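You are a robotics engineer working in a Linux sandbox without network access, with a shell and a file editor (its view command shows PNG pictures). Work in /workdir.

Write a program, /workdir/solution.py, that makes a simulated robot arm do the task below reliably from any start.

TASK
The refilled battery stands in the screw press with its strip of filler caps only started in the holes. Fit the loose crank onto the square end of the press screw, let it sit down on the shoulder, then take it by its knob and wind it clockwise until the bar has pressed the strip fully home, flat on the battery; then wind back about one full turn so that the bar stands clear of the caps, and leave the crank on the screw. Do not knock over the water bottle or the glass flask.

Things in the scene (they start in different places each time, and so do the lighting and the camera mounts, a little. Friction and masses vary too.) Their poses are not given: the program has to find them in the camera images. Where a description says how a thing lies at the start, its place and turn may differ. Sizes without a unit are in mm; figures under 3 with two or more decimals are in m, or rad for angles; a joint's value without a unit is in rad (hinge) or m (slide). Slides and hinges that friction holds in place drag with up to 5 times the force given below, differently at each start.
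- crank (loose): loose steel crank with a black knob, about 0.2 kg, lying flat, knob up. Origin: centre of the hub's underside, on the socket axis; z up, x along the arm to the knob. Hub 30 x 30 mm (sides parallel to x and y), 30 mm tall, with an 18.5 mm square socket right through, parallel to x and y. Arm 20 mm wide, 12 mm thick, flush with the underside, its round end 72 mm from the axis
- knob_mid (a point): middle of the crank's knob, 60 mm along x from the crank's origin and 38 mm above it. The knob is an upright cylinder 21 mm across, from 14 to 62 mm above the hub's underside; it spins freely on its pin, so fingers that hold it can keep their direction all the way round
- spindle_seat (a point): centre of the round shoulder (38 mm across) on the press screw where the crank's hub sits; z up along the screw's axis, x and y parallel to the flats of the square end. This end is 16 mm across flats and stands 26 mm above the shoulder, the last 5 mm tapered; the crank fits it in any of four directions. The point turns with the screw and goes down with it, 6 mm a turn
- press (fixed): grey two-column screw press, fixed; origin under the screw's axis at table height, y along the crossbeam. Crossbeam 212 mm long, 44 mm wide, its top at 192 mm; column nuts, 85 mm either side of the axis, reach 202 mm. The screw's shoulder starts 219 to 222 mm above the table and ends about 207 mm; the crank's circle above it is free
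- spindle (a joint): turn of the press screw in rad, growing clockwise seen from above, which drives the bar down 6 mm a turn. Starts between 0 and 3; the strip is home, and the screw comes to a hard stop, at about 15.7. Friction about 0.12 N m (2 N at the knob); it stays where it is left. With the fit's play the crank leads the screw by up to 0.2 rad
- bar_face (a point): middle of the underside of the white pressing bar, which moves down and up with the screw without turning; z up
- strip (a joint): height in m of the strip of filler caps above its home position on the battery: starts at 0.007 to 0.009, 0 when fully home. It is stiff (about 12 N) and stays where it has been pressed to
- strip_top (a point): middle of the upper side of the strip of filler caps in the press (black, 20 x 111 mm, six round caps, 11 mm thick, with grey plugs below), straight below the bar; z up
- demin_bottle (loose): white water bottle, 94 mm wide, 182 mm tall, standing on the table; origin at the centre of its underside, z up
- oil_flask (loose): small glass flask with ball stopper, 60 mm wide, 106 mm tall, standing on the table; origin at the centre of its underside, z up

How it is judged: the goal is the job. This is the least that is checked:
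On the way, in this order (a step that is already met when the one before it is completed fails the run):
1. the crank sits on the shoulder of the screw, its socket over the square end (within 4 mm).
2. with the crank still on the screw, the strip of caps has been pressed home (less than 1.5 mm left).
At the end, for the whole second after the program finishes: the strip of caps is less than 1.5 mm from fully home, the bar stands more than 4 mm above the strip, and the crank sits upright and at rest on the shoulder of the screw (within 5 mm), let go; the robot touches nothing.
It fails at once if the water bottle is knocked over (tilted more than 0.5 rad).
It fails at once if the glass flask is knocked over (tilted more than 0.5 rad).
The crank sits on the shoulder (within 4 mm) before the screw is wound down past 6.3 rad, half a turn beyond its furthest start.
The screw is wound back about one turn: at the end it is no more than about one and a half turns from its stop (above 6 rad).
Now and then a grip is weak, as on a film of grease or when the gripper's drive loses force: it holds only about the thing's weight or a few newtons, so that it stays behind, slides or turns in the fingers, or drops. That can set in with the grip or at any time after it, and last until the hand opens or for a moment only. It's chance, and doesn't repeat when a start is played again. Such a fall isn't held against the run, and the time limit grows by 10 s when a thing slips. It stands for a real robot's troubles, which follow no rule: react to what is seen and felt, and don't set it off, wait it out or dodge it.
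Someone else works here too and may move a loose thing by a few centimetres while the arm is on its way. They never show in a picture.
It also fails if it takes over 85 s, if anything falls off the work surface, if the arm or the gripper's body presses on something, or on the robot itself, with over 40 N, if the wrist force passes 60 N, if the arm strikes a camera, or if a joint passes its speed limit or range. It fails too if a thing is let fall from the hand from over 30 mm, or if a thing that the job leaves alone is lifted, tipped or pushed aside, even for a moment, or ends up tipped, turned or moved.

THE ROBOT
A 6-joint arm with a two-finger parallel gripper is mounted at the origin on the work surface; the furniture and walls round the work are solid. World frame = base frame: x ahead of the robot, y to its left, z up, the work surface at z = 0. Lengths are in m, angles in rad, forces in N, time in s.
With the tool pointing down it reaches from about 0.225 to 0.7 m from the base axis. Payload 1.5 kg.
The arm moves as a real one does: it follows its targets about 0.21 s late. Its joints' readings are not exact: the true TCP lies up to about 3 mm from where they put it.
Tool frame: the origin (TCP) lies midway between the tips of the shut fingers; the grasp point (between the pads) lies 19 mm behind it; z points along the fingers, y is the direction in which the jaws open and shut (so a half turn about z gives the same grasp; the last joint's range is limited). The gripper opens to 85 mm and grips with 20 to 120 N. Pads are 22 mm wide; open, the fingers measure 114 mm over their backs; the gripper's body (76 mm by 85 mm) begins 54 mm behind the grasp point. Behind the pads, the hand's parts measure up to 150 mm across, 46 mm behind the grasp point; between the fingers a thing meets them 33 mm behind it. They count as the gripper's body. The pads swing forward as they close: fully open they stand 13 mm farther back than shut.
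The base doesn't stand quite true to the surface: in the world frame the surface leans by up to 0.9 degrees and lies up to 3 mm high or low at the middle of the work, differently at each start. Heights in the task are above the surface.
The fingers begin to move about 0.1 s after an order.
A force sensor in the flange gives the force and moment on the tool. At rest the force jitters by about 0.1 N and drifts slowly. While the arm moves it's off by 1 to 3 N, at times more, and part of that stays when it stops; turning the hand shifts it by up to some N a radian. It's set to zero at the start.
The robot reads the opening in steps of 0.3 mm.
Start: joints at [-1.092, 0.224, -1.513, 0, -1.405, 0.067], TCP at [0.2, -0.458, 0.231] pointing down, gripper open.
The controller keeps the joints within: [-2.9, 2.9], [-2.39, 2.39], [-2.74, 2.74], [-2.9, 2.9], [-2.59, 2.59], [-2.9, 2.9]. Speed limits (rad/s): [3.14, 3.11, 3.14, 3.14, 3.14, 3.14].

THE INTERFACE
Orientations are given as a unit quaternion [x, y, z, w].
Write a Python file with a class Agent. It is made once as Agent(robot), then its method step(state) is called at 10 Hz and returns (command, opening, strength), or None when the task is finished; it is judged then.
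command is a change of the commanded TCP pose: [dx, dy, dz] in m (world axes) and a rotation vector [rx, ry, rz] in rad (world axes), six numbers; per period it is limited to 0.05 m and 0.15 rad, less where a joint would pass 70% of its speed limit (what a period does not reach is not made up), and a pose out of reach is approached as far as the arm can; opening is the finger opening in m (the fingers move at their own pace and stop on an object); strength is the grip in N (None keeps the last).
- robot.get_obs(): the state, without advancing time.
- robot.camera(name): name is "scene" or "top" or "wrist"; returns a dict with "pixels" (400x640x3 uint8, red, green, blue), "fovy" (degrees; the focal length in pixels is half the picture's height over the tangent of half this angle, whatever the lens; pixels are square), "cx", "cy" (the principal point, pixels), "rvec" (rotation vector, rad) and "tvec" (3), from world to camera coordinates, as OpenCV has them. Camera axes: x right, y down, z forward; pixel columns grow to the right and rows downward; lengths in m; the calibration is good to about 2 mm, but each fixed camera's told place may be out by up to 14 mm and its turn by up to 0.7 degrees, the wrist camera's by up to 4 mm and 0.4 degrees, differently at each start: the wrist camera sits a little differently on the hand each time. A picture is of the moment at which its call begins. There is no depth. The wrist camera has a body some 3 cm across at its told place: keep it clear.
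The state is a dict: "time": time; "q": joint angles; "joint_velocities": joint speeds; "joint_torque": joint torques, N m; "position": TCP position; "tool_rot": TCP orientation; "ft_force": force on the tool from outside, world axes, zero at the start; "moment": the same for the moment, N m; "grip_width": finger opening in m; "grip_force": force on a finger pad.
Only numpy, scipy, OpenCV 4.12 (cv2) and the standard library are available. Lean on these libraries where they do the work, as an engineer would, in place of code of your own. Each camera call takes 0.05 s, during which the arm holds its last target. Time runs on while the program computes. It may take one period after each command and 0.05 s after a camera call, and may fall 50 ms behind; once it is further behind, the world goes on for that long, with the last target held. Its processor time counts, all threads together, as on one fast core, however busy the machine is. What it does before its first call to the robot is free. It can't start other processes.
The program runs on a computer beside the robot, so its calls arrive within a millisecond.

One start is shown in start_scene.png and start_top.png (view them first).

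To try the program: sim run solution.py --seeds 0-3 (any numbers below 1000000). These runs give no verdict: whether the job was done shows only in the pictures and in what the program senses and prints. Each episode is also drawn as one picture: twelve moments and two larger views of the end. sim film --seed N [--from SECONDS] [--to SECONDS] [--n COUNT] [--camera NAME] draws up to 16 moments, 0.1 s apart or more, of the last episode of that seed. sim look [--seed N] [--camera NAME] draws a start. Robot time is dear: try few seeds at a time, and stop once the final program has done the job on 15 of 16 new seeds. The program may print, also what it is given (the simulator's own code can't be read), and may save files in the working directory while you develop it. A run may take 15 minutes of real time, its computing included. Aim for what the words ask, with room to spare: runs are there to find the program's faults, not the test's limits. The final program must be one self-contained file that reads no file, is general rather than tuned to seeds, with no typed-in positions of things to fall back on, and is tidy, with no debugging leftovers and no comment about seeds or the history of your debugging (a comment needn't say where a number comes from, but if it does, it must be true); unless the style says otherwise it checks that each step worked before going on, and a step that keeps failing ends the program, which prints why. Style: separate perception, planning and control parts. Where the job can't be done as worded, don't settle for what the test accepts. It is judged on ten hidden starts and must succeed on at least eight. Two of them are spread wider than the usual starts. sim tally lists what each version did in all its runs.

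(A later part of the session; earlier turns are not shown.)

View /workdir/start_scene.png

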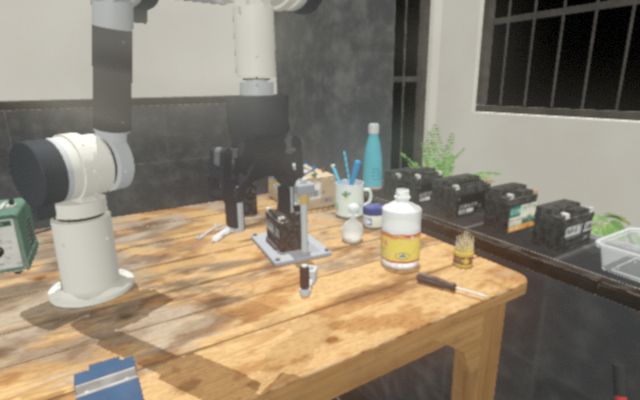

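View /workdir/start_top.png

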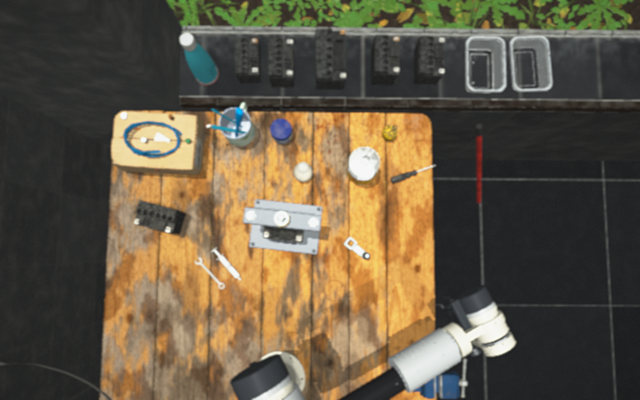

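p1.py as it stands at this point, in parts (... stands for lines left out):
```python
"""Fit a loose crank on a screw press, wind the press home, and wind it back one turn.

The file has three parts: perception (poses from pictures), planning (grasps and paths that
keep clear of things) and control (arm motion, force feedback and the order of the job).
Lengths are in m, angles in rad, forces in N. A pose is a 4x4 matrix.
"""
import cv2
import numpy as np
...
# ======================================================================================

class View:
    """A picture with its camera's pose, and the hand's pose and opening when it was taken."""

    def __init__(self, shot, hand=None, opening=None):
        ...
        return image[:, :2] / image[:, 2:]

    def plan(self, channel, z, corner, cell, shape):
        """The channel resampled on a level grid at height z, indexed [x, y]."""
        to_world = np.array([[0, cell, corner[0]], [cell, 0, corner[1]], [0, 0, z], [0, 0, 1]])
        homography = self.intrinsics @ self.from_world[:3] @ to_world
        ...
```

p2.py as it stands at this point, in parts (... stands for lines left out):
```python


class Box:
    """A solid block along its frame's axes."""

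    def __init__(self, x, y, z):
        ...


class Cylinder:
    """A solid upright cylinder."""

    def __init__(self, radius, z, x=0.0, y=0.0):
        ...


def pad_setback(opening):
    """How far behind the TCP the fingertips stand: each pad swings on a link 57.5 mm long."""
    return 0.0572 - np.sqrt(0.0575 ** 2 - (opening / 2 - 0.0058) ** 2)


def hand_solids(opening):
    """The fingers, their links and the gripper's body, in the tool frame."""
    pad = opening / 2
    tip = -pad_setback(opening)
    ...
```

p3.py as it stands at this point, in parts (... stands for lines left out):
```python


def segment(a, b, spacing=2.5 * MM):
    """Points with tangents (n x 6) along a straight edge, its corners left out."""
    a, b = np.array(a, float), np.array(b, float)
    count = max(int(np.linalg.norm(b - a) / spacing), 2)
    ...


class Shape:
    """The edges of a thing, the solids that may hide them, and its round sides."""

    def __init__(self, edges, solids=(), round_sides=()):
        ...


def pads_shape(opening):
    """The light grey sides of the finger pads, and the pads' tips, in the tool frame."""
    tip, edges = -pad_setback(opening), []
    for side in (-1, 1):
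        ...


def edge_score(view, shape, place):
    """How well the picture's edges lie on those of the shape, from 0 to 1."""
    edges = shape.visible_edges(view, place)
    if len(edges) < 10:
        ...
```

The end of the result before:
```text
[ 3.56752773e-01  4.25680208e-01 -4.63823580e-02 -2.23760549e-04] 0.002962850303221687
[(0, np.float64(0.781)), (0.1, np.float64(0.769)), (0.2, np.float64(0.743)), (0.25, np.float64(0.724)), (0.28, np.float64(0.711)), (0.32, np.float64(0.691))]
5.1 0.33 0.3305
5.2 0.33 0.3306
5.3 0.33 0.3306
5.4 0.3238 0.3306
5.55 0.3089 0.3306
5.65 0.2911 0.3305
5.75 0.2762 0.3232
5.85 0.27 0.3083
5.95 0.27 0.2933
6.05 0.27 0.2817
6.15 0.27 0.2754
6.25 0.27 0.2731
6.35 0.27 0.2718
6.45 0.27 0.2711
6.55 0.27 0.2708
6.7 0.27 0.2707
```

```bash
cd /workdir; cat > solution.py <<'E'
"""Fit a loose crank on a screw press, wind the press home, and wind it back one turn.

The file has three parts: perception (poses from pictures), planning (grasps that keep clear
of things) and control (arm motion, force feedback and the order of the job).
Lengths are in m, angles in rad, forces in N. A pose is a 4x4 matrix.
"""
from collections import namedtuple
from itertools import product

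import cv2
import numpy as np
from numpy.linalg import inv, norm
from scipy.optimize import least_squares
from scipy.spatial.transform import Rotation

cv2.setNumThreads(1)

MM = 1e-3
UP = np.array([0.0, 0.0, 1.0])

# The crank, in its own frame.
HUB_HALF, HUB_TOP, SOCKET_HALF = 15 * MM, 30 * MM, 9.25 * MM
ARM_HALF, ARM_TOP = 10 * MM, 12 * MM
KNOB_X, KNOB_RADIUS, KNOB_BOTTOM, KNOB_TOP = 60 * MM, 10.5 * MM, 14 * MM, 62 * MM
CAP_RADIUS, CAP_TOP = 6 * MM, 63.5 * MM

# The press, in a frame on the table under the screw.
BEAM_HALF_WIDTH, BEAM_HALF_LENGTH, BEAM_TOP = 22 * MM, 106 * MM, 192 * MM
PLATE_HALF_WIDTH, PLATE_HALF_LENGTH, PLATE_TOP = 75 * MM, 108 * MM, 10 * MM
COLUMN_Y, NUT_TOP, BUSH_RADIUS = 85 * MM, 202 * MM, 19.4 * MM
SHOULDER_START = 220.5 * MM

# The screw, in the seat frame on its shoulder.
SHOULDER_RADIUS, SHOULDER_THICKNESS = 19 * MM, 5 * MM
SQUARE_HALF, SQUARE_TOP, TAPER_START, TIP_HALF = 8 * MM, 26 * MM, 21 * MM, 6 * MM
LEAD = 6 * MM / (2 * np.pi)
STOP_EARLIEST, STOP_LATEST = 12.7, 15.9  # turn of the crank from its start to the hard stop
PLAY = 0.17  # turn of the crank on the square end, either way from the middle

# The hand, in the tool frame.
PAD_HALF, PAD_RUBBER, PAD_THICKNESS = 11 * MM, 2 * MM, 7.3 * MM
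FULLY_OPEN = 85 * MM


class JobError(Exception):
    """A step has kept failing; the message says which."""


# ======================================================================================
# Geometry
# ======================================================================================

def pose(position=(0, 0, 0), yaw=0.0, pitch=0.0, roll=0.0):
    matrix = np.eye(4)
    matrix[:3, :3] = Rotation.from_euler("ZYX", [yaw, pitch, roll]).as_matrix()
    matrix[:3, 3] = position
    return matrix


FLIP = pose(roll=np.pi)


def downward(position, yaw):
    return pose(position, yaw) @ FLIP


def apply(matrix, points):
    return np.asarray(points) @ matrix[:3, :3].T + matrix[:3, 3]


def shifted(matrix, offset):
    return pose(offset) @ matrix


def yaw_of(matrix):
    return np.arctan2(matrix[1, 0], matrix[0, 0])


def tilt_of(matrix):
    return np.arccos(np.clip(matrix[2, 2], -1, 1))


def bearing(vector):
    return np.arctan2(vector[1], vector[0])


def wrap(angle):
    return (angle + np.pi) % (2 * np.pi) - np.pi


def heading(angle):
    return np.array([np.cos(angle), np.sin(angle), 0.0])


def span(half):
    return -half, half


def ring(radius, z, count, x=0.0):
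    angles = np.linspace(0, 2 * np.pi, count, endpoint=False)
    return np.c_[x + radius * np.cos(angles), radius * np.sin(angles), np.full(count, z)]


def grid(xs, ys, zs):
    return np.stack(np.meshgrid(xs, ys, zs, indexing="ij"), axis=-1).reshape(-1, 3).astype(float)


class Box:
    """A solid block along its frame's axes."""

    def __init__(self, x, y, z):
        self.low, self.high = np.array([x, y, z], float).T

    def contains(self, points, margin=0.0):
        return ((points > self.low - margin) & (points < self.high + margin)).all(axis=-1)

    def distance(self, points):
        out = np.maximum(self.low - points, points - self.high)
        return norm(np.maximum(out, 0), axis=-1) + np.minimum(out.max(axis=-1), 0)

    def surface(self, spacing):
        counts = np.ceil((self.high - self.low) / spacing).astype(int) + 1
        points = grid(*map(np.linspace, self.low, self.high, counts))
        return points[~self.contains(points, -1e-6)]


class Cylinder:
    """A solid upright cylinder."""

    def __init__(self, radius, z, x=0.0):
        self.radius, self.z, self.centre = radius, z, np.array([x, 0.0])

    def contains(self, points, margin=0.0):
        return self.distance(points) < margin

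    def distance(self, points):
        side = np.hypot(points[..., 0] - self.centre[0], points[..., 1]) - self.radius
        end = np.maximum(self.z[0] - points[..., 2], points[..., 2] - self.z[1])
        return np.hypot(np.maximum(side, 0), np.maximum(end, 0)) + np.minimum(np.maximum(side, end), 0)


def pad_setback(opening):
    """How far behind the TCP the fingertips stand: each pad swings on a link 57.5 mm long."""
    return 0.0572 - np.sqrt(0.0575 ** 2 - (opening / 2 - 0.0058) ** 2)


def hand_solids(opening):
    """The fingers, their links and the gripper's body, in the tool frame."""
    pad, tip, knuckle = opening / 2, -pad_setback(opening), 0.062 + 0.15 * opening
    solids = [Box(span(0.038), span(0.043), (-0.23, -0.073)),
              Box(span(0.02), span(pad + 0.033), (tip - 0.07, -0.054)),
              Box(span(0.02), span((pad + 0.033 + knuckle) / 2), (-0.085, -0.07)),
              Box(span(0.014), span(knuckle), (-0.112, -0.085))]
    for side in (-1, 1):
        for half, thickness, z in ((PAD_HALF, 0.008, (-0.012, 0)), (PAD_HALF, 0.015, (-0.038, -0.012)),
                                   (0.014, 0.025, (-0.046, -0.038)), (0.018, 0.033, (-0.058, -0.046))):
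            solids.append(Box(span(half), sorted((side * pad, side * (pad + thickness))), np.add(z, tip)))
    return solids


PRESS_SOLIDS = [Box(span(PLATE_HALF_WIDTH), span(PLATE_HALF_LENGTH), (0, PLATE_TOP)),
                Box(span(0.045), span(0.065), (0, 0.125)),
                Box(span(0.014), span(COLUMN_Y + 0.014), (0, NUT_TOP)),
                Box(span(BEAM_HALF_WIDTH), span(BEAM_HALF_LENGTH), (BEAM_TOP - 0.025, BEAM_TOP)),
                Cylinder(SHOULDER_RADIUS, (BEAM_TOP, 0.25))]
BOTTLE_SOLIDS = [Cylinder(0.047, (0, 0.145)), Cylinder(0.033, (0, 0.158)), Cylinder(0.019, (0, 0.182))]
FLASK_SOLIDS = [Cylinder(0.03, (0.012, 0.042)), Cylinder(0.023, (0, 0.055)), Cylinder(0.017, (0, 0.106))]


# ======================================================================================
# Perception: rough places, by correlating patterns of shades
# ======================================================================================

class View:
    """A picture with its camera's pose, and the hand's pose and opening when it was taken."""

    def __init__(self, shot, hand, opening, correction=np.eye(4)):
        self.pixels = shot["pixels"].astype(np.float32)
        self.tones = cv2.GaussianBlur(np.log(self.pixels + 25), (0, 0), 0.6)
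        focal = self.pixels.shape[0] / 2 / np.tan(np.radians(shot["fovy"]) / 2)
        self.intrinsics = np.array([[focal, 0, shot["cx"]], [0, focal, shot["cy"]], [0, 0, 1]])
        told = pose(np.ravel(shot["tvec"]))
        told[:3, :3] = Rotation.from_rotvec(np.ravel(shot["rvec"])).as_matrix()
        self.from_world = correction @ told
        self.hand, self.opening = hand, opening

    def eye(self, place):
        """The camera's position in the frame of the given pose."""
        return inv(self.from_world @ place)[:3, 3]

    def project(self, points, place):
        image = apply(self.from_world @ place, points) @ self.intrinsics.T
        return image[:, :2] / image[:, 2:]

    def plan(self, channel, z, corner, cell, shape):
        """The channel resampled on a level grid at height z, indexed [x, y]."""
        to_world = np.array([[0, cell, corner[0]], [cell, 0, corner[1]], [0, 0, z], [0, 0, 1]])
        homography = self.intrinsics @ self.from_world[:3] @ to_world
        return cv2.warpPerspective(channel, homography, (int(shape[1]), int(shape[0])),
                                   flags=cv2.INTER_LINEAR | cv2.WARP_INVERSE_MAP)

    def whiteness(self):
        return self.pixels.min(axis=2) / 255

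    def greyness(self):
        """About 1 on white and grey things, 0 on wood and brass, -1 on black, in light or shade."""
        red, blue = self.pixels[..., 0], self.pixels[..., 2]
        grey = np.clip((blue / (red + 1) - 0.55) / 0.4, 0, 1)
        dark = np.clip((65 - np.maximum(red, blue)) / 30, 0, 1)
        return grey * (1 - dark) - dark


def pattern_of(*parts):
    """Points on and round a thing, and the shade expected at each."""
    return (np.vstack([points for points, _ in parts]),
            np.concatenate([np.full(len(points), float(shade)) for points, shade in parts]))


def crank_pattern(knob_shade):
    rim = grid([-12, -6, 0, 6, 12], [-12, -6, 0, 6, 12], [30])
    rim = rim[np.abs(rim[:, :2]).max(axis=1) == 12]
    beside = np.vstack([grid([-12, -4, 4, 12], [-22, 22], [12]), grid([-22], [-12, -4, 4, 12], [12]),
                        grid([26, 34, 42], [-17, 17], [12]), grid([54, 66], [-21, 21], [12]),
                        grid([83], [-8, 0, 8], [12])])
    return pattern_of((rim * MM, 1), (grid([22, 28, 34, 40], [-5, 0, 5], [12]) * MM, 1),
                      (beside * MM, 0), (grid([-3, 3], [-3, 3], [12]) * MM, 0.2),
                      (ring(9 * MM, KNOB_TOP, 12, KNOB_X), knob_shade), (ring(1.5 * MM, KNOB_TOP, 4, KNOB_X), 1))


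def press_pattern():
    along = np.linspace(-98, 98, 11)
    return pattern_of((grid([-16, 16], along, [192]) * MM, 1), (grid([-66, 66], along, [10]) * MM, 1),
                      (grid([-45, 45], [-98, 98], [10]) * MM, 1), (grid([-85, 85], along, [10]) * MM, 0),
                      (grid([-65, -45, 45, 65], [-118, 118], [10]) * MM, 0))


def round_pattern(radius, z):
    return pattern_of((ring(0.8 * radius, z, 16), 1), (ring(0.4 * radius, z, 8), 1),
                      (ring(radius + 12 * MM, z, 24), 0))


def cast_pattern(view, place, shaded_solids, z, half, spacing, background):
    """The pattern of an upright thing as this view would show it near the given place.

    Each solid comes with its shade, or with NaN where the shade is not known.
    """
    steps = np.arange(-half, half + spacing / 2, spacing)
    points = grid(steps, steps, [z])
    rays = view.eye(place) - points
    heights = np.arange(0.26, 0, -1.5 * MM) - z
    samples = points[:, None] + (rays / rays[:, 2:])[:, None] * heights[:, None]
    shades, nearest = np.full(len(points), float(background)), np.full(len(points), len(heights))
    for solid, shade in shaded_solids:
        inside = solid.contains(samples)
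        front = inside.any(axis=1) & (inside.argmax(axis=1) < nearest)
        shades[front], nearest[front] = shade, inside.argmax(axis=1)[front]
    known = ~np.isnan(shades)
    return points[known], shades[known]


def match_pattern(view, channel, pattern, centre, reach, cell, yaws, count=1):
    """The best (correlation, pose) pairs for a thing on the table within reach of a centre."""
    points, shades = pattern
    weights = (shades - shades.mean()) / norm(shades - shades.mean())
    border = int(norm(points[:, :2], axis=1).max() / cell) + 2
    low = np.asarray(centre[:2]) - reach
    shape = np.ceil(np.full(2, 2.0) * reach / cell).astype(int) + 1
    plans = {z: cv2.GaussianBlur(view.plan(channel, z, low - border * cell, cell, shape + 2 * border), (0, 0), 0.5)
             for z in set(points[:, 2])}
    best, best_yaw = np.full(shape, -1.0), np.zeros(shape)
    for yaw in yaws:
        shifts = np.rint(apply(pose(yaw=yaw), points)[:, :2] / cell).astype(int) + border
        total, squares, agreement = np.zeros((3, *shape), np.float32)
        for (i, j), z, weight in zip(shifts, points[:, 2], weights):
            patch = plans[z][i:i + shape[0], j:j + shape[1]]
            cv2.accumulate(patch, total)
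            cv2.accumulateSquare(patch, squares)
            cv2.scaleAdd(patch, weight, agreement, agreement)
        score = agreement / np.sqrt(np.maximum(squares - total ** 2 / len(points), 0) + 0.004 * len(points))
        best_yaw[score > best] = yaw
        best = np.maximum(best, score)
    found, apart = [], int(25 * MM / cell)
    for _ in range(count):
        i, j = np.unravel_index(best.argmax(), best.shape)
        found.append((best[i, j], pose((low[0] + i * cell, low[1] + j * cell, 0), best_yaw[i, j])))
        best[max(i - apart, 0):i + apart + 1, max(j - apart, 0):j + apart + 1] = -1
    return found


WORKSPACE = (0.47, -0.03), np.array([0.29, 0.42])  # centre and half size of the area searched
Scene = namedtuple("Scene", "press bottle flask")


def survey(view):
    """Rough poses of the press, the bottle and the flask in the top view."""
    white = view.whiteness()
    searches = {"press": (view.greyness(), press_pattern(), 5 * MM, np.arange(-np.pi / 2, np.pi / 2, 0.07)),
                "bottle": (white, round_pattern(0.047, 0.09), 3 * MM, [0]),
                "flask": (white, round_pattern(0.03, 0.04), 3 * MM, [0])}
    found = {}
    for name, (channel, pattern, cell, yaws) in searches.items():
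        score, found[name] = match_pattern(view, channel, pattern, *WORKSPACE, cell, yaws)[0]
        if score < 0.6:
            raise JobError(f"the {name} is not to be seen in the top view")
    return Scene(**found)


def spot_crank(view):
    """Rough pose of the upright crank in the top view, or None."""
    score, crank = match_pattern(view, view.whiteness(), crank_pattern(0.1), *WORKSPACE, 2.5 * MM,
                                 np.arange(0, 2 * np.pi, np.pi / 24))[0]
    return crank if score > 0.72 else None


def spot_screw(view, press):
    """The press's pose brought within a few mm by a wrist view of its brass bush, or None."""
    solids = [(Cylinder(SHOULDER_RADIUS, (SHOULDER_START - SHOULDER_THICKNESS, SHOULDER_START)), 1),
              (Cylinder(10 * MM, (BEAM_TOP, SHOULDER_START + SQUARE_TOP)), 1),
              (Cylinder(BUSH_RADIUS, (BEAM_TOP, BEAM_TOP + 5 * MM)), 0), (PRESS_SOLIDS[3], 1)]
    pattern = cast_pattern(view, press, solids, 0.2, 0.033, 3 * MM, 0.4)
    score, press = match_pattern(view, view.greyness(), pattern, press[:3, 3], 0.045, 1.5 * MM, [yaw_of(press)])[0]
    return press if score > 0.5 else None


def respot_vessels(view, scene):
    """The scene with the bottle and the flask put where a wrist view shows them, if it does."""
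    label = Cylinder(0.05, (0, 0.095))
    vessels = {"bottle": ([(label, np.nan)] + [(solid, 1) for solid in BOTTLE_SOLIDS], 0.13, 0.07, 7 * MM),
               "flask": ([(solid, 1) for solid in FLASK_SOLIDS], 0.05, 0.055, 5 * MM)}
    grey = view.greyness()
    for name, (solids, z, half, spacing) in vessels.items():
        place = getattr(scene, name)
        column, row = view.project([(0, 0, z)], place)[0]
        if 30 < column < 610 and 20 < row < 280:
            pattern = cast_pattern(view, place, solids, z, half, spacing, 0)
            score, place = match_pattern(view, grey, pattern, place[:3, 3], 0.05, 2 * MM, [0])[0]
            if score > 0.7:
                scene = scene._replace(**{name: place})
    return scene


# ======================================================================================
# Perception: exact poses, by fitting the edges of known shapes
# ======================================================================================

def segment(a, b, spacing=2.5 * MM):
    """Points with tangents (n x 6) along a straight edge, its corners left out."""
    a, b = np.array(a, float), np.array(b, float)
    count = max(int(norm(b - a) / spacing), 2)
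    points = a + np.outer((np.arange(count) + 1) / (count + 1), b - a)
    return np.c_[points, np.tile((b - a) / norm(b - a), (count, 1))]


def circle(radius, z, x=0.0):
    points = ring(radius, z, int(2 * np.pi * radius / (2.5 * MM)), x)
    return np.c_[points, np.cross(UP, points - (x, 0, z)) / radius]


def square(half, z, rounding=0.0):
    end = half - rounding
    return np.vstack([edge for side in span(half) for edge in
                      (segment((-end, side, z), (end, side, z)), segment((side, -end, z), (side, end, z)))])


def uprights(half, bottom, top):
    return np.vstack([segment((x, y, bottom), (x, y, top)) for x in span(half) for y in span(half)])


class Shape:
    """The edges of a thing, the solids that may hide them, and its round sides."""

    def __init__(self, edges, solids=(), round_sides=()):
        self.edges, self.solids, self.round_sides = np.vstack(edges), solids, round_sides

    def visible_edges(self, view, place):
        if not self.solids:
            return self.edges
        eye, edges = view.eye(place), [self.edges]
        for side in self.round_sides:
            across = np.cross(UP, eye - (*side.centre, 0))
            for offset in np.outer((-1, 1), across[:2] * side.radius / norm(across)):
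                edges.append(segment(*[(*(side.centre + offset), z) for z in side.z]))
        edges = np.vstack(edges)
        rays = eye - edges[:, :3]
        rays /= norm(rays, axis=1, keepdims=True)
        samples = edges[:, None, :3] + rays[:, None] * np.geomspace(1.5 * MM, 0.09, 24)[:, None]
        hidden = np.abs(np.sum(rays * edges[:, 3:], axis=1)) > 0.97
        for solid in self.solids:
            hidden |= solid.contains(samples, -0.2 * MM).any(axis=1)
        to_hand = inv(view.hand) @ place
        points, eye = apply(to_hand, edges[:, :3]), apply(to_hand, eye)
        depths = np.minimum(np.arange(-0.075, 0, 4 * MM), points[:, 2:] - 1 * MM)
        samples = eye + (points - eye)[:, None] * ((depths - eye[2]) / (points[:, 2:] - eye[2]))[..., None]
        for solid in hand_solids(view.opening):
            hidden |= solid.contains(samples, 0.5 * MM).any(axis=1)
        return edges[~hidden]


def crank_shape():
    """The crank; edges that are rounded off lie a little inside its sizes."""
    hub, arm = HUB_HALF - 0.5 * MM, ARM_HALF - 0.3 * MM
    height, walls = (0, HUB_TOP - 0.5 * MM), ((SOCKET_HALF, hub), (-hub, -SOCKET_HALF))
    knob = Cylinder(KNOB_RADIUS, (KNOB_BOTTOM + 2 * MM, KNOB_TOP - 2 * MM), KNOB_X)
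    arm_end = circle(12 * MM, ARM_TOP, KNOB_X)
    edges = [square(hub, height[1], 2 * MM), square(hub, 0.5 * MM, 2 * MM),
             uprights(hub - 0.3 * MM, 2 * MM, HUB_TOP - 2 * MM),
             square(SOCKET_HALF, HUB_TOP), square(SOCKET_HALF, 0), arm_end[arm_end[:, 0] > KNOB_X - 5 * MM],
             circle(KNOB_RADIUS - 0.5 * MM, KNOB_TOP - 1 * MM, KNOB_X), circle(CAP_RADIUS, CAP_TOP, KNOB_X)]
    edges += [segment((HUB_HALF, y, z), (52 * MM, y, z)) for y in span(arm) for z in (0.3 * MM, ARM_TOP - 0.3 * MM)]
    solids = [Box(wall, span(hub), height) for wall in walls] + [Box(span(hub), wall, height) for wall in walls]
    solids += [Box((HUB_HALF, KNOB_X), span(arm), (0, ARM_TOP - 0.3 * MM)),
               Cylinder(KNOB_RADIUS - 0.3 * MM, knob.z, KNOB_X)]
    return Shape(edges, solids, [knob])


def beam_shape():
    x, y, z = BEAM_HALF_WIDTH - 0.4 * MM, BEAM_HALF_LENGTH - 0.4 * MM, BEAM_TOP - 0.5 * MM
    edges = [circle(BUSH_RADIUS, BEAM_TOP)]
    edges += [segment((side, -0.1, z), (side, 0.1, z), 8 * MM) for side in span(x)]
    edges += [segment((-0.02, end, z), (0.02, end, z), 5 * MM) for end in span(y)]
    return Shape(edges, [Cylinder(BUSH_RADIUS, (BEAM_TOP, BEAM_TOP + 5 * MM)),
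                         Cylinder(SHOULDER_RADIUS + 2 * MM, (SHOULDER_START - 8 * MM, SHOULDER_START)),
                         Cylinder(12 * MM, (BEAM_TOP, SHOULDER_START + SQUARE_TOP))])


def pads_shape(opening):
    """The light grey sides of the finger pads, and the pads' tips, in the tool frame."""
    tip, edges = -pad_setback(opening), []
    for side in (-1, 1):
        face, inner, outer = side * (opening / 2 + np.array([0, PAD_RUBBER, PAD_THICKNESS]))
        edges += [segment((PAD_HALF, y, tip), (PAD_HALF, y, tip - 35 * MM), 2 * MM) for y in (inner, outer)]
        edges += [segment((PAD_HALF, face, tip), (PAD_HALF, outer, tip), 0.6 * MM),
                  segment((-PAD_HALF, face, tip), (PAD_HALF, face, tip), 2 * MM)]
    return Shape(edges)


CRANK, BEAM = crank_shape(), beam_shape()
SHOULDER = Shape([circle(SHOULDER_RADIUS, z) for z in (0, -SHOULDER_THICKNESS)],
                 [Cylinder(SHOULDER_RADIUS, (-SHOULDER_THICKNESS, 0)), Cylinder(11 * MM, (0, SQUARE_TOP))])
SQUARE_END = Shape([square(SQUARE_HALF, 0), square(SQUARE_HALF, TAPER_START), square(TIP_HALF, SQUARE_TOP),
                    uprights(SQUARE_HALF, 0, TAPER_START)],
                   [Box(span(SQUARE_HALF), span(SQUARE_HALF), (0, TAPER_START)),
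                    Box(span(TIP_HALF), span(TIP_HALF), (0, SQUARE_TOP))])


def find_edges(view, edges, place, reach):
    """For each edge point: the likeliest edge pixel within reach, the normal, and a weight (0 to 1)."""
    pixels = view.project(edges[:, :3], place)
    tangents = view.project(edges[:, :3] + 0.1 * MM * edges[:, 3:], place) - pixels
    tangents /= norm(tangents, axis=1, keepdims=True)
    normals = tangents[:, ::-1] * (1, -1)
    offsets = np.arange(-reach - 1, reach + 1.1, 0.5)
    profile = 0
    for along in (-1.5, 0, 1.5):
        at = (pixels + along * tangents)[:, None] + normals[:, None] * offsets[:, None]
        profile = profile + cv2.remap(view.tones, at.astype(np.float32), None, cv2.INTER_LINEAR,
                                      borderMode=cv2.BORDER_REPLICATE) / 3
    step = norm(profile[:, 2:] - profile[:, :-2], axis=2)
    step[((pixels < 3) | (pixels > np.array(view.pixels.shape[1::-1]) - 4)).any(axis=1)] = 0
    strength, offsets = step / (step + 0.04), offsets[2:-2]
    before, middle, after = strength[:, :-2], strength[:, 1:-1], strength[:, 2:]
    merit = middle * (middle >= before) * (middle > after) * np.exp(-0.5 * (offsets / reach) ** 2)
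    pick = np.arange(len(edges)), merit.argmax(axis=1)
    bend = np.minimum(before[pick] - 2 * middle[pick] + after[pick], -1e-6)
    shift = offsets[pick[1]] + np.clip(0.25 * (before[pick] - after[pick]) / bend, -0.25, 0.25)
    return pixels + normals * shift[:, None], normals, middle[pick] * (merit[pick] > 0)


def edge_score(view, shape, place):
    """How well the picture's edges lie on those of the shape, from 0 to 1."""
    edges = shape.visible_edges(view, place)
    if len(edges) < 20:
        return 0.0
    found, _, weight = find_edges(view, edges, place, 2.5)
    miss = norm(found - view.project(edges[:, :3], place), axis=1)
    return float(np.mean(np.minimum(2 * weight, 1) * np.exp(-0.5 * miss ** 2)))


def fit_edges(parts, places, spread, reaches, start=None):
    """The parameters, expected within their spread of zero, that best fit shapes to pictures.

    parts lists (view, shape); places(parameters) gives the pose of each part.
    reaches lists how many pixels to search for the edges in each round.
    """
    spread = np.asarray(spread, float)
    scaled = np.zeros(len(spread)) if start is None else start / spread

    def residuals(guess, matches, scale):
        out = [0.3 * guess]
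        for (view, _), place, match in zip(parts, places(guess * spread), matches):
            if match:
                points, found, normals, weight = match
                miss = np.sum((view.project(points, place) - found) * normals, axis=1)
                out.append(weight * scale * np.sign(miss) * np.sqrt(np.log1p((miss / scale) ** 2)))
        return np.concatenate(out)

    for reach in reaches:
        matches = []
        for (view, shape), place in zip(parts, places(scaled * spread)):
            edges = shape.visible_edges(view, place)
            matches.append((edges[:, :3], *find_edges(view, edges, place, reach)) if len(edges) else None)
        scaled = least_squares(residuals, scaled, args=(matches, 0.25 * reach), max_nfev=6, ftol=1e-3).x
    return scaled * spread


def nudge(parameters):
    return pose(parameters[:3], *parameters[3:6])


def as_seen(view, correction):
    """The move of the world that has the same effect on the view as a correction of its camera."""
    return inv(view.from_world) @ correction @ view.from_world


def calibrate_on_pads(view):
    """The correction of the wrist camera's told pose that puts the pads where they are seen."""
    pads = pads_shape(view.opening)

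    def places(x):
        return [as_seen(view, nudge(x)) @ view.hand]

    starts = [np.r_[offset, np.zeros(3)] for offset in grid(*[np.linspace(-5, 5, 11) * MM] * 2, [-2 * MM, 2 * MM])]
    start = max(starts, key=lambda x: edge_score(view, pads, places(x)[0]))
    x = fit_edges([(view, pads)], places, [3 * MM] * 3 + [0.002] * 3, [4, 3, 2, 2], start)
    if edge_score(view, pads, places(x)[0]) < 0.5:
        raise JobError("the wrist camera does not show the finger pads where they should be")
    return nudge(x)


def measure_screw(views, press):
    """The press's pose, the seat's pose, a further camera correction, and whether the fit is sure."""
    def frames(x):
        beam = press @ pose(x[:3], x[3])
        return beam, beam @ pose((0, 0, SHOULDER_START + x[4]), x[5]), nudge(x[6:])

    def places(x):
        beam, seat, correction = frames(x)
        moves = [as_seen(view, correction) for view in views]
        return [moves[0] @ views[0].hand] + [move @ place for place in (beam, seat, seat) for move in moves]

    parts = [(views[0], pads_shape(views[0].opening))]
    parts += [(view, shape) for shape in (BEAM, SHOULDER, SQUARE_END) for view in views]
    spread = [4 * MM] * 3 + [0.05, 1 * MM, 1.0] + [1 * MM] * 3 + [0.002] * 3
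    x = fit_edges(parts[:-len(views)], places, spread, [9, 6, 4, 2.5])

    turns = np.linspace(-np.pi / 4, np.pi / 4, 30, endpoint=False)
    seats = places(x)[-len(views):]
    scores = np.array([np.mean([edge_score(view, SQUARE_END, seat @ pose(yaw=turn))
                                for view, seat in zip(views, seats)]) for turn in turns])
    x[5] = turns[scores.argmax()]
    runner_up = scores[np.abs(wrap(4 * (turns - x[5]))) > 1].max()
    x = fit_edges(parts, places, spread, [2.5, 2], x)
    shoulder = np.mean([edge_score(view, SHOULDER, seat) for view, seat in zip(views, places(x)[-len(views):])])
    return (*frames(x), shoulder > 0.55 and scores.max() > runner_up + 0.08)


def fit_crank(view, guess, spread, reaches=(6, 4, 2.5, 2)):
    """(edge score, pose) of the crank near a guess; spread is for x, y, z, yaw, pitch and roll."""
    crank = guess @ nudge(fit_edges([(view, CRANK)], lambda x: [guess @ nudge(x)], spread, reaches))
    return edge_score(view, CRANK, crank), crank


CRANK_SEEN = 0.58  # the least edge score that counts as seeing the crank


def find_lying_crank(view, near, reach):
    """The pose of the crank lying knob up within reach of a point, from a wrist view, or None."""
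    for _, guess in match_pattern(view, view.greyness(), crank_pattern(-0.8), near, reach, 2 * MM,
                                  np.arange(0, 2 * np.pi, 0.1), count=2):
        score, crank = fit_crank(view, guess, [5 * MM] * 3 + [0.1, 0.005, 0.005])
        if score > CRANK_SEEN:
            return crank
    return None


def find_held_crank(view, expected):
    """The crank's pose in the tool frame, or None. It may have slid or turned between the pads."""
    pivot = pose((0, 0, -0.01))
    spread = [3 * MM, 0.5 * MM, 3 * MM, 0.01, 0.1, 0.01]

    def fit(start):
        def places(x):
            return [view.hand @ pivot @ nudge(x) @ inv(pivot) @ start]
        crank = places(fit_edges([(view, CRANK)], places, spread, [6, 4, 2.5, 2]))[0]
        return edge_score(view, CRANK, crank), inv(view.hand) @ crank

    score, held = fit(expected)
    if score < 0.7:
        starts = [pivot @ pose((0, 0, slide), pitch=turn) @ inv(pivot) @ expected
                  for slide in (0, 4 * MM, 8 * MM) for turn in np.arange(-1.4, 1.41, 0.1)]
        starts.sort(key=lambda start: -edge_score(view, CRANK, view.hand @ start))
        score, held = max([(score, held)] + [fit(start) for start in starts[:3]], key=lambda found: found[0])
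    return held if score > CRANK_SEEN else None


def find_fitted_crank(view, seat, angle, doubt):
    """The pose of the crank on or near the seat, pointing within doubt of an angle, or None."""
    guesses = [pose(seat, angle + turn) for turn in np.arange(-doubt, doubt + 0.01, 0.05)]
    guesses.sort(key=lambda guess: -edge_score(view, CRANK, guess))
    for guess in guesses[:3]:
        score, crank = fit_crank(view, guess, [1 * MM, 1 * MM, 3 * MM, 0.1, 0.05, 0.03])
        if score > CRANK_SEEN:
            return crank
    return None


# ======================================================================================
# Planning
# ======================================================================================

TRAVEL_HEIGHT = 0.285  # of the TCP: the hand and a crank in it pass over everything
TWIST_LIMIT = 2.62
WANTED_CLEARANCE, LEAST_CLEARANCE = 22 * MM, 3 * MM

Grasp = namedtuple("Grasp", "hand opening clearance")


def twist(hand):
    """The hand's yaw against the direction from the base; it is what the last joint has to turn."""
    return wrap(yaw_of(hand) - bearing(hand[:3, 3]))


def backed_off(hand, rise):
    """The hand drawn back along its own axis until it is higher by the given amount."""
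    return hand @ pose((0, 0, rise / hand[2, 2]))


def hub_grasps():
    """(hand in the crank's frame, opening, cost) for each way to hold the hub; costs count as lost clearance."""
    for quarter, pitch, roll in product(range(4), (0, -0.14, 0.14, -0.28, 0.28), (0, -0.15, 0.15)):
        cost = 0.02 * abs(pitch) + 0.07 * abs(roll)
        if quarter % 2 == 0:
            centre, opening = (4 * MM, 0, 18 * MM), 44 * MM
        elif roll == 0:  # one finger stands on the arm's side of the hub, so it can't go as deep
            centre, opening, cost = (-1 * MM, 0, 25.5 * MM + 10 * MM * abs(pitch)), 38 * MM, cost + 0.01
        else:
            continue
        yield pose(centre, quarter * np.pi / 2) @ pose(pitch=pitch, roll=roll) @ downward((0, 0, -0.01), 0), opening, cost


def clearance(points, scene):
    things = zip(scene, (PRESS_SOLIDS, BOTTLE_SOLIDS, FLASK_SOLIDS))
    return min(solid.distance(local).min() for place, solids in things
               for local in [apply(inv(place), points)] for solid in solids)


def plan_grasp(crank, scene, camera, present):
    """The hub grasp that keeps best clear of things on its way in and out, along the hand's axis."""
    camera_body = Box(*[(c - 0.018, c + 0.018) for c in camera])
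    outlines, options = {}, []
    for in_crank, opening, cost in hub_grasps():
        hand = crank @ in_crank
        if abs(twist(hand)) < TWIST_LIMIT:
            options.append((cost + 0.0015 * abs(twist(hand) - twist(present)), hand, opening))
    best, best_merit = None, -np.inf
    for cost, hand, opening in sorted(options, key=lambda option: option[0]):
        if WANTED_CLEARANCE - cost < best_merit:
            break
        if opening not in outlines:
            outlines[opening] = np.vstack([solid.surface(0.02) for solid in hand_solids(opening) + [camera_body]])
        body = apply(hand, outlines[opening])
        load = apply(crank, CRANK.edges[::6, :3])
        way = np.outer(np.arange(0, 0.21, 0.03), -hand[:3, 2])
        points = np.vstack([(body + way[:, None]).reshape(-1, 3), (load + way[1:, None]).reshape(-1, 3)])
        room = clearance(points[points[:, 2] < 0.24], scene)
        if min(room, WANTED_CLEARANCE) - cost > best_merit:
            best, best_merit = Grasp(hand, opening, room), min(room, WANTED_CLEARANCE) - cost
    return best


def plan_fit(seat, held, present):
    """Of the four poses in which the crank fits the seat, the one that suits the arm best."""
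    def awkwardness(crank):
        turn = twist(crank @ inv(held))
        return abs(turn - twist(present)) + 10 * max(abs(turn) - 2.0, 0)

    return min((seat @ pose(yaw=quarter * np.pi / 2) for quarter in range(4)), key=awkwardness)


def path(start, goal, speed, spin=1.35):
    """Poses, one a period, that lead from start to goal without overturning the last joint."""
    ends = []
    for hand in (start, goal):
        _, pitch, roll = Rotation.from_matrix((hand @ FLIP)[:3, :3]).as_euler("ZYX")
        ends.append(np.r_[hand[:3, 3], bearing(hand[:3, 3]) + twist(hand), pitch, roll])
    change = ends[1] - ends[0]
    cruise = max(norm(change[:3]) / speed, norm(change[3:]) / spin, abs(twist(goal) - twist(start)) / (1.3 * spin))
    ramp = 3 if cruise > 0.25 else 2
    steps = np.convolve(np.ones(int(np.ceil(cruise / 0.1)) or 1), np.ones(ramp))
    return [nudge(ends[0] + share * change) @ FLIP for share in np.cumsum(steps) / steps.sum()]


# ======================================================================================
# Control
# ======================================================================================

class Arm:
    """The arm, its hand and its senses. Its motions are generators that yield one command a period."""

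    def __init__(self, robot):
        self.robot = robot
        self.state = self.target = None
        self.opening, self.strength = FULLY_OPEN, 40.0
        self.force_zero = np.zeros(3)
        self.camera_correction = np.eye(4)

    @staticmethod
    def pose_in(state):
        hand = pose(state["position"])
        hand[:3, :3] = Rotation.from_quat(state["tool_rot"]).as_matrix()
        return hand

    @property
    def hand(self):
        return self.pose_in(self.state)

    @property
    def width(self):
        return self.state["grip_width"]

    @property
    def force(self):
        return np.asarray(self.state["ft_force"]) - self.force_zero

    def sense(self, state):
        self.state = state
        if self.target is None:
            self.target = self.hand

    def tare(self):
        self.force_zero = np.array(self.state["ft_force"])

    def look(self, camera="wrist"):
        state = self.robot.get_obs()
        correction = self.camera_correction if camera == "wrist" else np.eye(4)
        return View(self.robot.camera(camera), self.pose_in(state), state["grip_width"], correction)

    def command(self, target):
        turn = Rotation.from_matrix(target[:3, :3] @ self.target[:3, :3].T).as_rotvec()
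        change = np.r_[target[:3, 3] - self.target[:3, 3], turn]
        self.target = target
        return change, self.opening, self.strength

    def wait(self, periods):
        for _ in range(periods):
            yield self.command(self.target)

    def settle(self):
        """Wait until the arm is at rest."""
        yield from self.wait(2)
        for _ in range(8):
            before = self.hand
            yield from self.wait(1)
            if np.abs(self.hand - before)[:3, 3].max() < 0.8 * MM and np.abs(self.hand - before).max() < 0.005:
                break

    def move(self, goal, speed=0.35, settle=True, stop=None):
        """Go to a pose. Returns False if stop() came true on the way."""
        for target in path(self.target, goal, speed):
            if stop and stop():
                return False
            yield self.command(target)
        if settle:
            yield from self.settle()
            lost = np.abs(self.hand - self.target)
            if (lost[:3, 3].max() > 4 * MM or lost.max() > 0.03) and not (stop and stop()):
                self.target = self.hand  # the controller has dropped part of a command
                yield from self.move(goal, speed, settle=False)
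                yield from self.settle()
        return not (stop and stop())

    def rise(self, height=TRAVEL_HEIGHT):
        """Draw the hand back along its axis, if it is below the given height."""
        if self.target[2, 3] < height - 1 * MM:
            yield from self.move(backed_off(self.target, height - self.target[2, 3]), settle=False)

    def set_fingers(self, opening, strength=None):
        """Open or close the fingers and wait until they have stopped."""
        self.opening, self.strength = opening, strength or self.strength
        yield from self.wait(2)
        for _ in range(10):
            before = self.width
            yield from self.wait(1)
            if abs(self.width - before) < 0.5 * MM:
                break


class Job:
    """The steps of the job, each checked before the next begins."""

    HUB_GRIP, KNOB_GRIP = 80.0, 50.0
    KNOB_OPENING, KNOB_GRASP_HEIGHT = 45 * MM, 22 * MM
    FAST, SLOW = 0.15, 0.04  # turn of the crank in a period

    def __init__(self, arm):
        self.arm = arm
        self.scene = self.seat = self.camera = self.parked = None
        self.first_angle = self.angle = None  # direction of the crank on the screw, counted through whole turns
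        self.drag = []  # recent forces along the knob's circle

    def run(self):
        crank = self.look_round()
        yield from self.locate_screw()
        for _ in range(4):
            fitted, crank = yield from self.fetch_and_fit(crank)
            if fitted:
                break
        else:
            raise JobError("the crank could not be brought onto the screw in four tries")
        yield from self.wind_home()
        yield from self.wind_back()
        yield from self.leave_crank()

    # ---- finding things

    def look_round(self):
        """Calibrate the wrist camera and survey the table; returns the crank's rough pose."""
        arm = self.arm
        self.parked = shifted(arm.hand, (TRAVEL_HEIGHT - arm.hand[2, 3]) * UP)
        arm.camera_correction = calibrate_on_pads(view := arm.look())
        self.camera = view.eye(view.hand)
        top = arm.look("top")
        self.scene = survey(top)
        self.top_error = np.zeros(3)
        return spot_crank(top)

    def locate_screw(self):
        """Measure the screw from above, from two or more sides."""
        arm, rough = self.arm, self.scene.press
        press, views = rough, []
        for turn, height in ((0.6, TRAVEL_HEIGHT), (-0.7, 0.265), (-1.6, 0.265), (1.4, 0.265)):
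            yield from arm.move(downward((*press[:2, 3], height), bearing(press[:3, 3]) + turn))
            views.append(arm.look())
            if len(views) == 1:
                press = spot_screw(views[0], rough)
                if press is None:
                    raise JobError("the screw is not where the top view showed the press")
                continue
            fitted_press, self.seat, correction, sure = measure_screw(views, press)
            if sure:
                break
        else:
            raise JobError("the screw's square end could not be made out from four sides")
        arm.camera_correction = correction @ arm.camera_correction
        self.top_error = (fitted_press - rough)[:3, 3] * (1, 1, 0)
        self.scene = Scene(fitted_press, *(shifted(place, self.top_error) for place in self.scene[1:]))

    def search_crank(self):
        """Take the arm out of the top view and look for the crank there."""
        yield from self.arm.rise()
        yield from self.arm.move(self.parked)
        crank = spot_crank(self.arm.look("top"))
        if crank is None:
            raise JobError("the crank is nowhere to be seen lying knob up on the table")
        return crank

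    # ---- bringing the crank onto the screw

    def fetch_and_fit(self, crank):
        """One try. Returns whether the crank is on the screw, and else where it was last seen."""
        arm = self.arm
        if crank is None:
            crank = yield from self.search_crank()
        crank = yield from self.reach_for(crank)
        if crank is None:
            return False, None
        held = yield from self.lift(crank)
        if held is not None and (yield from self.carry_and_fit(held)):
            return True, None
        yield from arm.set_fingers(self.KNOB_OPENING)
        return False, crank if held is None else None

    def reach_for(self, crank):
        """Bring the open fingers round the hub, looking again on the way. Returns the crank's pose or None."""
        arm = self.arm
        grasp = plan_grasp(crank, self.scene, self.camera, arm.target)
        arm.opening = grasp.opening
        yield from arm.rise()
        yield from arm.move(downward((*crank[:2, 3], TRAVEL_HEIGHT), yaw_of(grasp.hand)))
        for _ in range(6):
            view = arm.look()
            crank = find_lying_crank(view, crank[:3, 3], 0.08)
            if crank is None:
                return None
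            if arm.target[2, 3] > 0.2:
                self.scene = respot_vessels(view, self.scene)
            grasp = plan_grasp(crank, self.scene, self.camera, arm.target)
            if grasp.clearance < LEAST_CLEARANCE:
                raise JobError("there is no room for the hand round the crank")
            arm.opening = grasp.opening
            ready = backed_off(grasp.hand, 0.07)
            error = inv(ready) @ arm.target
            aligned = norm(error[:2, 3]) < 8 * MM and np.abs(error[:3, :3] - np.eye(3)).max() < 0.15
            if not aligned:
                yield from arm.rise()
                yield from arm.move(backed_off(grasp.hand, TRAVEL_HEIGHT - grasp.hand[2, 3]), settle=False)
            if not aligned or abs(error[2, 3]) > 0.02:
                yield from arm.move(ready)
                continue
            arm.tare()
            yield from arm.move(backed_off(grasp.hand, 0.035), 0.15, settle=False)
            if (yield from arm.move(grasp.hand, 0.05, stop=lambda: norm(arm.force) > 8)):
                return crank
            yield from arm.move(ready)
        return None

    def lift(self, crank):
        """Grip the hub and lift it a little. Returns the crank's pose in the tool frame, or None."""
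        arm = self.arm
        yield from arm.set_fingers(0, self.HUB_GRIP)
        if not self.holds(2 * HUB_HALF):
            return None
        expected = self.squared(inv(arm.hand) @ crank)
        yield from arm.move(backed_off(arm.target, 0.02), 0.1)
        held = find_held_crank(arm.look(), expected)
        if held is not None and self.firm(held, expected):
            return held
        yield from arm.move(backed_off(arm.target, -0.018), 0.04, stop=lambda: norm(arm.force) > 10)
        return None

    def holds(self, size):
        return abs(self.arm.width - size) < 3 * MM

    @staticmethod
    def squared(held):
        """A pose in the tool frame as the closed pads leave it: the hub flat between them."""
        face = held[:3, np.abs(held[1, :3]).argmax()]
        turn, _ = Rotation.align_vectors([(0, np.sign(face[1]), 0)], [face])
        centre = apply(held, (0, 0, 0.02)) * (1, 0, 1)
        held = held.copy()
        held[:3, :3] = turn.as_matrix() @ held[:3, :3]
        held[:3, 3] = centre - 0.02 * held[:3, 2]
        return held

    @staticmethod
    def firm(held, expected):
        slip = inv(expected) @ held
        return norm(apply(slip, (0, 0, 0.02)) - (0, 0, 0.02)) < 5 * MM and tilt_of(slip) < 0.15

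    def carry_and_fit(self, held):
        """Carry the crank over the screw and lower it onto the shoulder. Returns whether it sits there."""
        arm = self.arm

        def dropped():
            return arm.width < HUB_HALF

        goal = plan_fit(self.seat, held, arm.target)
        above = goal @ pose((0, 0, SQUARE_TOP + 0.014))
        yield from arm.rise()
        if not (yield from arm.move(shifted(above @ inv(held), 0.005 * UP), stop=dropped)):
            return False
        for miss in [(0, 0), (0, 0), (2, 0), (-2, 0), (0, 2), (0, -2)]:
            held = find_held_crank(arm.look(), held)
            if held is None:
                return False
            seated = shifted(goal @ inv(held), np.r_[miss, 0] * MM)
            if (yield from self.lower(seated)):
                self.first_angle = self.angle = yaw_of(goal)
                return True
            yield from arm.move(above @ inv(held), 0.1)
        raise JobError("the crank's socket does not go over the square end")

    def lower(self, seated):
        """Lower the hand to its seated pose, giving way to side forces. Returns whether it got there."""
        arm = self.arm
        height = SQUARE_TOP + 3 * MM
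        yield from arm.move(shifted(seated, height * UP), 0.1)
        arm.tare()
        aside = (arm.target - arm.hand)[:3, 3] * (1, 1, 0)
        while height > -4 * MM:
            force = arm.force
            if force[2] > 6:
                break
            if norm(force[:2]) > 2:
                aside[:2] += np.clip(0.06 * MM * force[:2], -0.5 * MM, 0.5 * MM)
            height -= 2.5 * MM if 5 * MM < height < 16 * MM else 1.3 * MM
            yield arm.command(shifted(seated, aside + height * UP))
        height = arm.hand[2, 3] - seated[2, 3]
        yield arm.command(shifted(seated, aside + height * UP))
        return height < 3 * MM

    # ---- winding

    def seat_at(self, angle):
        """The centre of the shoulder when the crank points along the given angle."""
        return self.seat[:3, 3] + LEAD * (angle - self.first_angle) * UP

    def knob_at(self, angle):
        return self.seat_at(angle) + KNOB_X * heading(angle) + self.KNOB_GRASP_HEIGHT * UP

    def inspect_crank(self):
        """Let go, rise over the knob and check that the crank sits on the shoulder. Returns its pose."""
        arm = self.arm
        yield from arm.set_fingers(min(max(arm.width, 2 * KNOB_RADIUS) + 9 * MM, self.KNOB_OPENING))
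        clear = self.seat_at(self.angle)[2] + KNOB_TOP + 0.012
        yield from arm.rise(clear)
        arm.opening = self.KNOB_OPENING
        for turn in (0, 0.8):
            yaw = yaw_of(arm.target) - turn * np.sign(twist(arm.target))
            yield from arm.move(downward((*self.knob_at(self.angle)[:2], clear), yaw), 0.2)
            crank = find_fitted_crank(arm.look(), self.seat_at(self.angle), self.angle, 0.6)
            if crank is not None:
                break
        else:
            raise JobError("the crank is not to be seen on the screw")
        self.angle += wrap(yaw_of(crank) - self.angle)
        if norm(crank[:3, 3] - self.seat_at(self.angle)) > 4 * MM:
            raise JobError("the crank does not sit on the shoulder")
        return crank

    def take_knob(self):
        arm = self.arm
        for _ in range(3):
            yield from self.inspect_crank()
            arm.tare()
            goal = downward(self.knob_at(self.angle), yaw_of(arm.target))
            if (yield from arm.move(goal, 0.1, stop=lambda: norm(arm.force) > 10)):
                arm.tare()
                yield from arm.set_fingers(0, self.KNOB_GRIP)
                if self.holds(2 * KNOB_RADIUS):
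                    return
        raise JobError("the knob could not be gripped in three tries")

    def turn_crank(self, end, slow_from):
        """Lead the gripped knob round to an angle, giving way to forces across its path.

        Returns "done", "slipped" or "blocked"; self.angle follows the hand.
        """
        arm = self.arm
        sense, yaw = np.sign(end - self.angle), yaw_of(arm.target)
        led, rate, rest = self.angle, 0.0, 0
        offset = arm.target[:3, 3] - self.knob_at(led)
        outcome = "done"
        while rest < 4:
            if not self.holds(2 * KNOB_RADIUS):
                outcome = "slipped"
                break
            self.angle += wrap(bearing(arm.hand[:3, 3] - offset - self.seat[:3, 3]) - self.angle)
            outward, force = heading(self.angle), arm.force
            resistance = -sense * force @ np.cross(UP, outward)
            usual = np.median(self.drag[-25:]) if len(self.drag) > 10 else 14
            if resistance > usual + (8 if rate <= self.SLOW else 16):
                outcome = "blocked"
                break
            if rate >= self.SLOW and not rest:
                self.drag.append(resistance)
            across = np.array([force @ outward, force[2]])
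            give = np.clip(0.04 * MM * (across - np.clip(across, -2, 2)), -0.6 * MM, 0.6 * MM)
            offset += give[0] * outward + give[1] * UP
            offset[2] = np.clip(offset[2], -3 * MM, 3 * MM)
            limit = self.SLOW + 0.25 * max(sense * (slow_from - led), 0)
            rate = min(rate + 0.03, self.FAST, limit, sense * (end - led))
            led += sense * rate
            rest += rate < 1e-6
            yield arm.command(downward(self.knob_at(led) + offset, yaw))
        if outcome != "done":
            back = 0.03 if outcome == "blocked" else 0.0
            yield arm.command(downward(self.knob_at(self.angle - sense * back) + offset, yaw))
            yield from arm.wait(3)
        return outcome

    def wind_home(self):
        """Wind clockwise until the screw's hard stop is felt."""
        earliest, latest = self.first_angle - STOP_EARLIEST + 0.2, self.first_angle - STOP_LATEST - 0.3
        for _ in range(4):
            yield from self.take_knob()
            outcome = yield from self.turn_crank(latest, earliest)
            if outcome == "blocked" and self.angle < earliest:
                return
        raise JobError(f"the screw's stop was not reached in four tries (the last ended '{outcome}')")

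    def wind_back(self):
        """Wind the screw back one turn, and check this by sight."""
        end = self.angle + 2 * np.pi + 2 * PLAY
        for attempt in range(4):
            if attempt:
                yield from self.take_knob()
            if (yield from self.turn_crank(end, end)) == "done":
                yield from self.inspect_crank()
                if abs(self.angle - end) < 0.5:
                    return
        raise JobError("the screw could not be wound back in four tries")

    def leave_crank(self):
        yield from self.arm.move(shifted(self.arm.target, 0.03 * UP))


class Agent:
    def __init__(self, robot):
        self.arm = Arm(robot)
        self.commands = Job(self.arm).run()

    def step(self, state):
        self.arm.sense(state)
        try:
            return next(self.commands, None)
        except JobError as error:
            print(f"Stopped: {error}.")
            return None
E
cat > tail.py <<'E'

# ---------------- development wrapper
import pickle as _pk, time as _tm, functools as _ft, os as _os
np.set_printoptions(precision=2,suppress=True,linewidth=200)
_D={'log':[],'shots':[],'calls':[]}; _A=[None]
def _t(): return round(_A[0].arm.state['time'],1)
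def _fmt(x):
    if isinstance(x,np.ndarray) and x.shape==(4,4):
        M=x if x[2,2]>-.5 else x@FLIP
        return str(np.r_[x[:3,3]*1000,Rotation.from_matrix(M[:3,:3]).as_euler('ZYX')]).replace('  ',' ')
    if isinstance(x,tuple): return '('+', '.join(_fmt(y) for y in x)+')'
    if isinstance(x,float): return f'{x:.3f}'
    return str(x)
_S=[]
_es=edge_score
def edge_score(v,s,p):
    r=_es(v,s,p); _S.append(r); return r
def _w(n):
    f=globals()[n]
    def g(*a,**k):
        t=_tm.process_time(); _S.clear(); r=f(*a,**k)
        _D['calls'].append((n,len(_D['shots'])-1,r if not isinstance(r,tuple) else tuple(r)))
        ex=''
        if n=='measure_screw': sc=np.array(_S[:30*len(a[0])]).reshape(30,-1).mean(1); ex=f'sq {sc.max():.2f} med {np.median(sc):.2f}'
        if n=='find_fitted_crank' and r is not None: ex=f'rel {(r[:3,3]-a[1])*1000}'
        print(_t(),n,_fmt(r),f'sc={_S[-1]:.2f}' if _S else '',ex,f'cpu={_tm.process_time()-t:.2f}'); return r
    globals()[n]=g
for _n in 'calibrate_on_pads spot_crank measure_screw find_lying_crank find_held_crank find_fitted_crank respot_vessels plan_grasp'.split(): _w(_n)
def _wg(n):
    f=getattr(Job,n)
    def g(s,*a,**k):
        t=_t(); _D['phase']=n; r=yield from f(s,*a,**k); _D['phase']=''
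        print(t,'-',_t(),'JOB',n,_fmt(r),'' if s.angle is None else f'turned {s.first_angle-s.angle:.2f} drag {np.median(s.drag[-25:]) if s.drag else 0:.1f}',f'w={s.arm.width*1000:.1f}'); return r
    setattr(Job,n,g)
for _n in 'lower turn_crank lift search_crank'.split(): _wg(_n)
_look=Arm.look
def _lk(s,camera='wrist'):
    class R:
        def get_obs(_): return rb.get_obs()
        def camera(_,n):
            c=rb.camera(n); _D['shots'].append([n,c]); return c
    rb=s.robot; s.robot=R(); v=_look(s,camera); s.robot=rb
    _D['shots'][-1]+=[v.hand,v.opening,s.camera_correction if camera=='wrist' else np.eye(4),s.state['time']]; return v
Arm.look=_lk
_Ag=Agent
class Agent(_Ag):
    def step(s,st):
        _A[0]=s
        if not _D['log']: s.name=f'd/run_{int(_tm.time()*1000)%10**8}.pk'
        try: r=super().step(st)
        except Exception:
            import traceback; print(traceback.format_exc()); r=None
        _D['log'].append((st,s.arm.target.copy(),s.arm.force.copy(),_D.get('phase','')))
        if r is None or (st['time']>84 and 'saved' not in _D):
            _D['saved']=1; _pk.dump(_D,open(s.name,'wb')); print('saved',s.name)
        return r
E
cat > go.sh <<'E'
#!/bin/bash
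cat solution.py tail.py > dev.py; sim run dev.py --seeds $1
E
chmod +x go.sh; ./go.sh 0
```

```text
seed 0: ran (11.33 s, 0.83 s of it while the program computed)
  peaks (forces smoothed over 0.04 s; joint_speed as a share of its limit): {'wrist_N': 1.15, 'joint_speed': 0.4}
  printed:
    0.0 calibrate_on_pads [ 2.4  2.01 -1.66 -0.01 -0.01 -0. ] sc=0.91  cpu=0.08
    0.0 spot_crank [ 440.  -182.5   0.   0.65  0.   0. ]   cpu=0.12
    4.8 measure_screw ([458.49 102.45 -0.68 -0.28  0.   0. ], [458.49 102.45 218.19  0.01  0.   0. ], [ 0.32 0.1 -0.38 0.  -0.  0. ], False) sc=0.29 sq 0.33 med 0.29 cpu=0.16
    6.3 measure_screw ([458.6 102.96 -0.42 -0.28  0.   0. ], [458.6 102.96 218.58 -0.36  0.   0. ], [ 0.22 0.21 -0.45 0.  -0.  0. ], False) sc=0.30 sq 0.32 med 0.30 cpu=0.23
    9.6 measure_screw ([457.52 101.11 -1.87 -0.28  0.   0. ], [457.52 101.11 216.32 -0.88  0.   0. ], [ 0.08 0.43 -0.45 0.  -0.  0. ], False) sc=0.23 sq 0.31 med 0.28 cpu=0.38
    Stopped: the screw's square end could not be made out from four sides.
    saved d/run_20116383.pk
seed 0 drawn, picture: /workdir/pics/film_4_0.png
1 run
```

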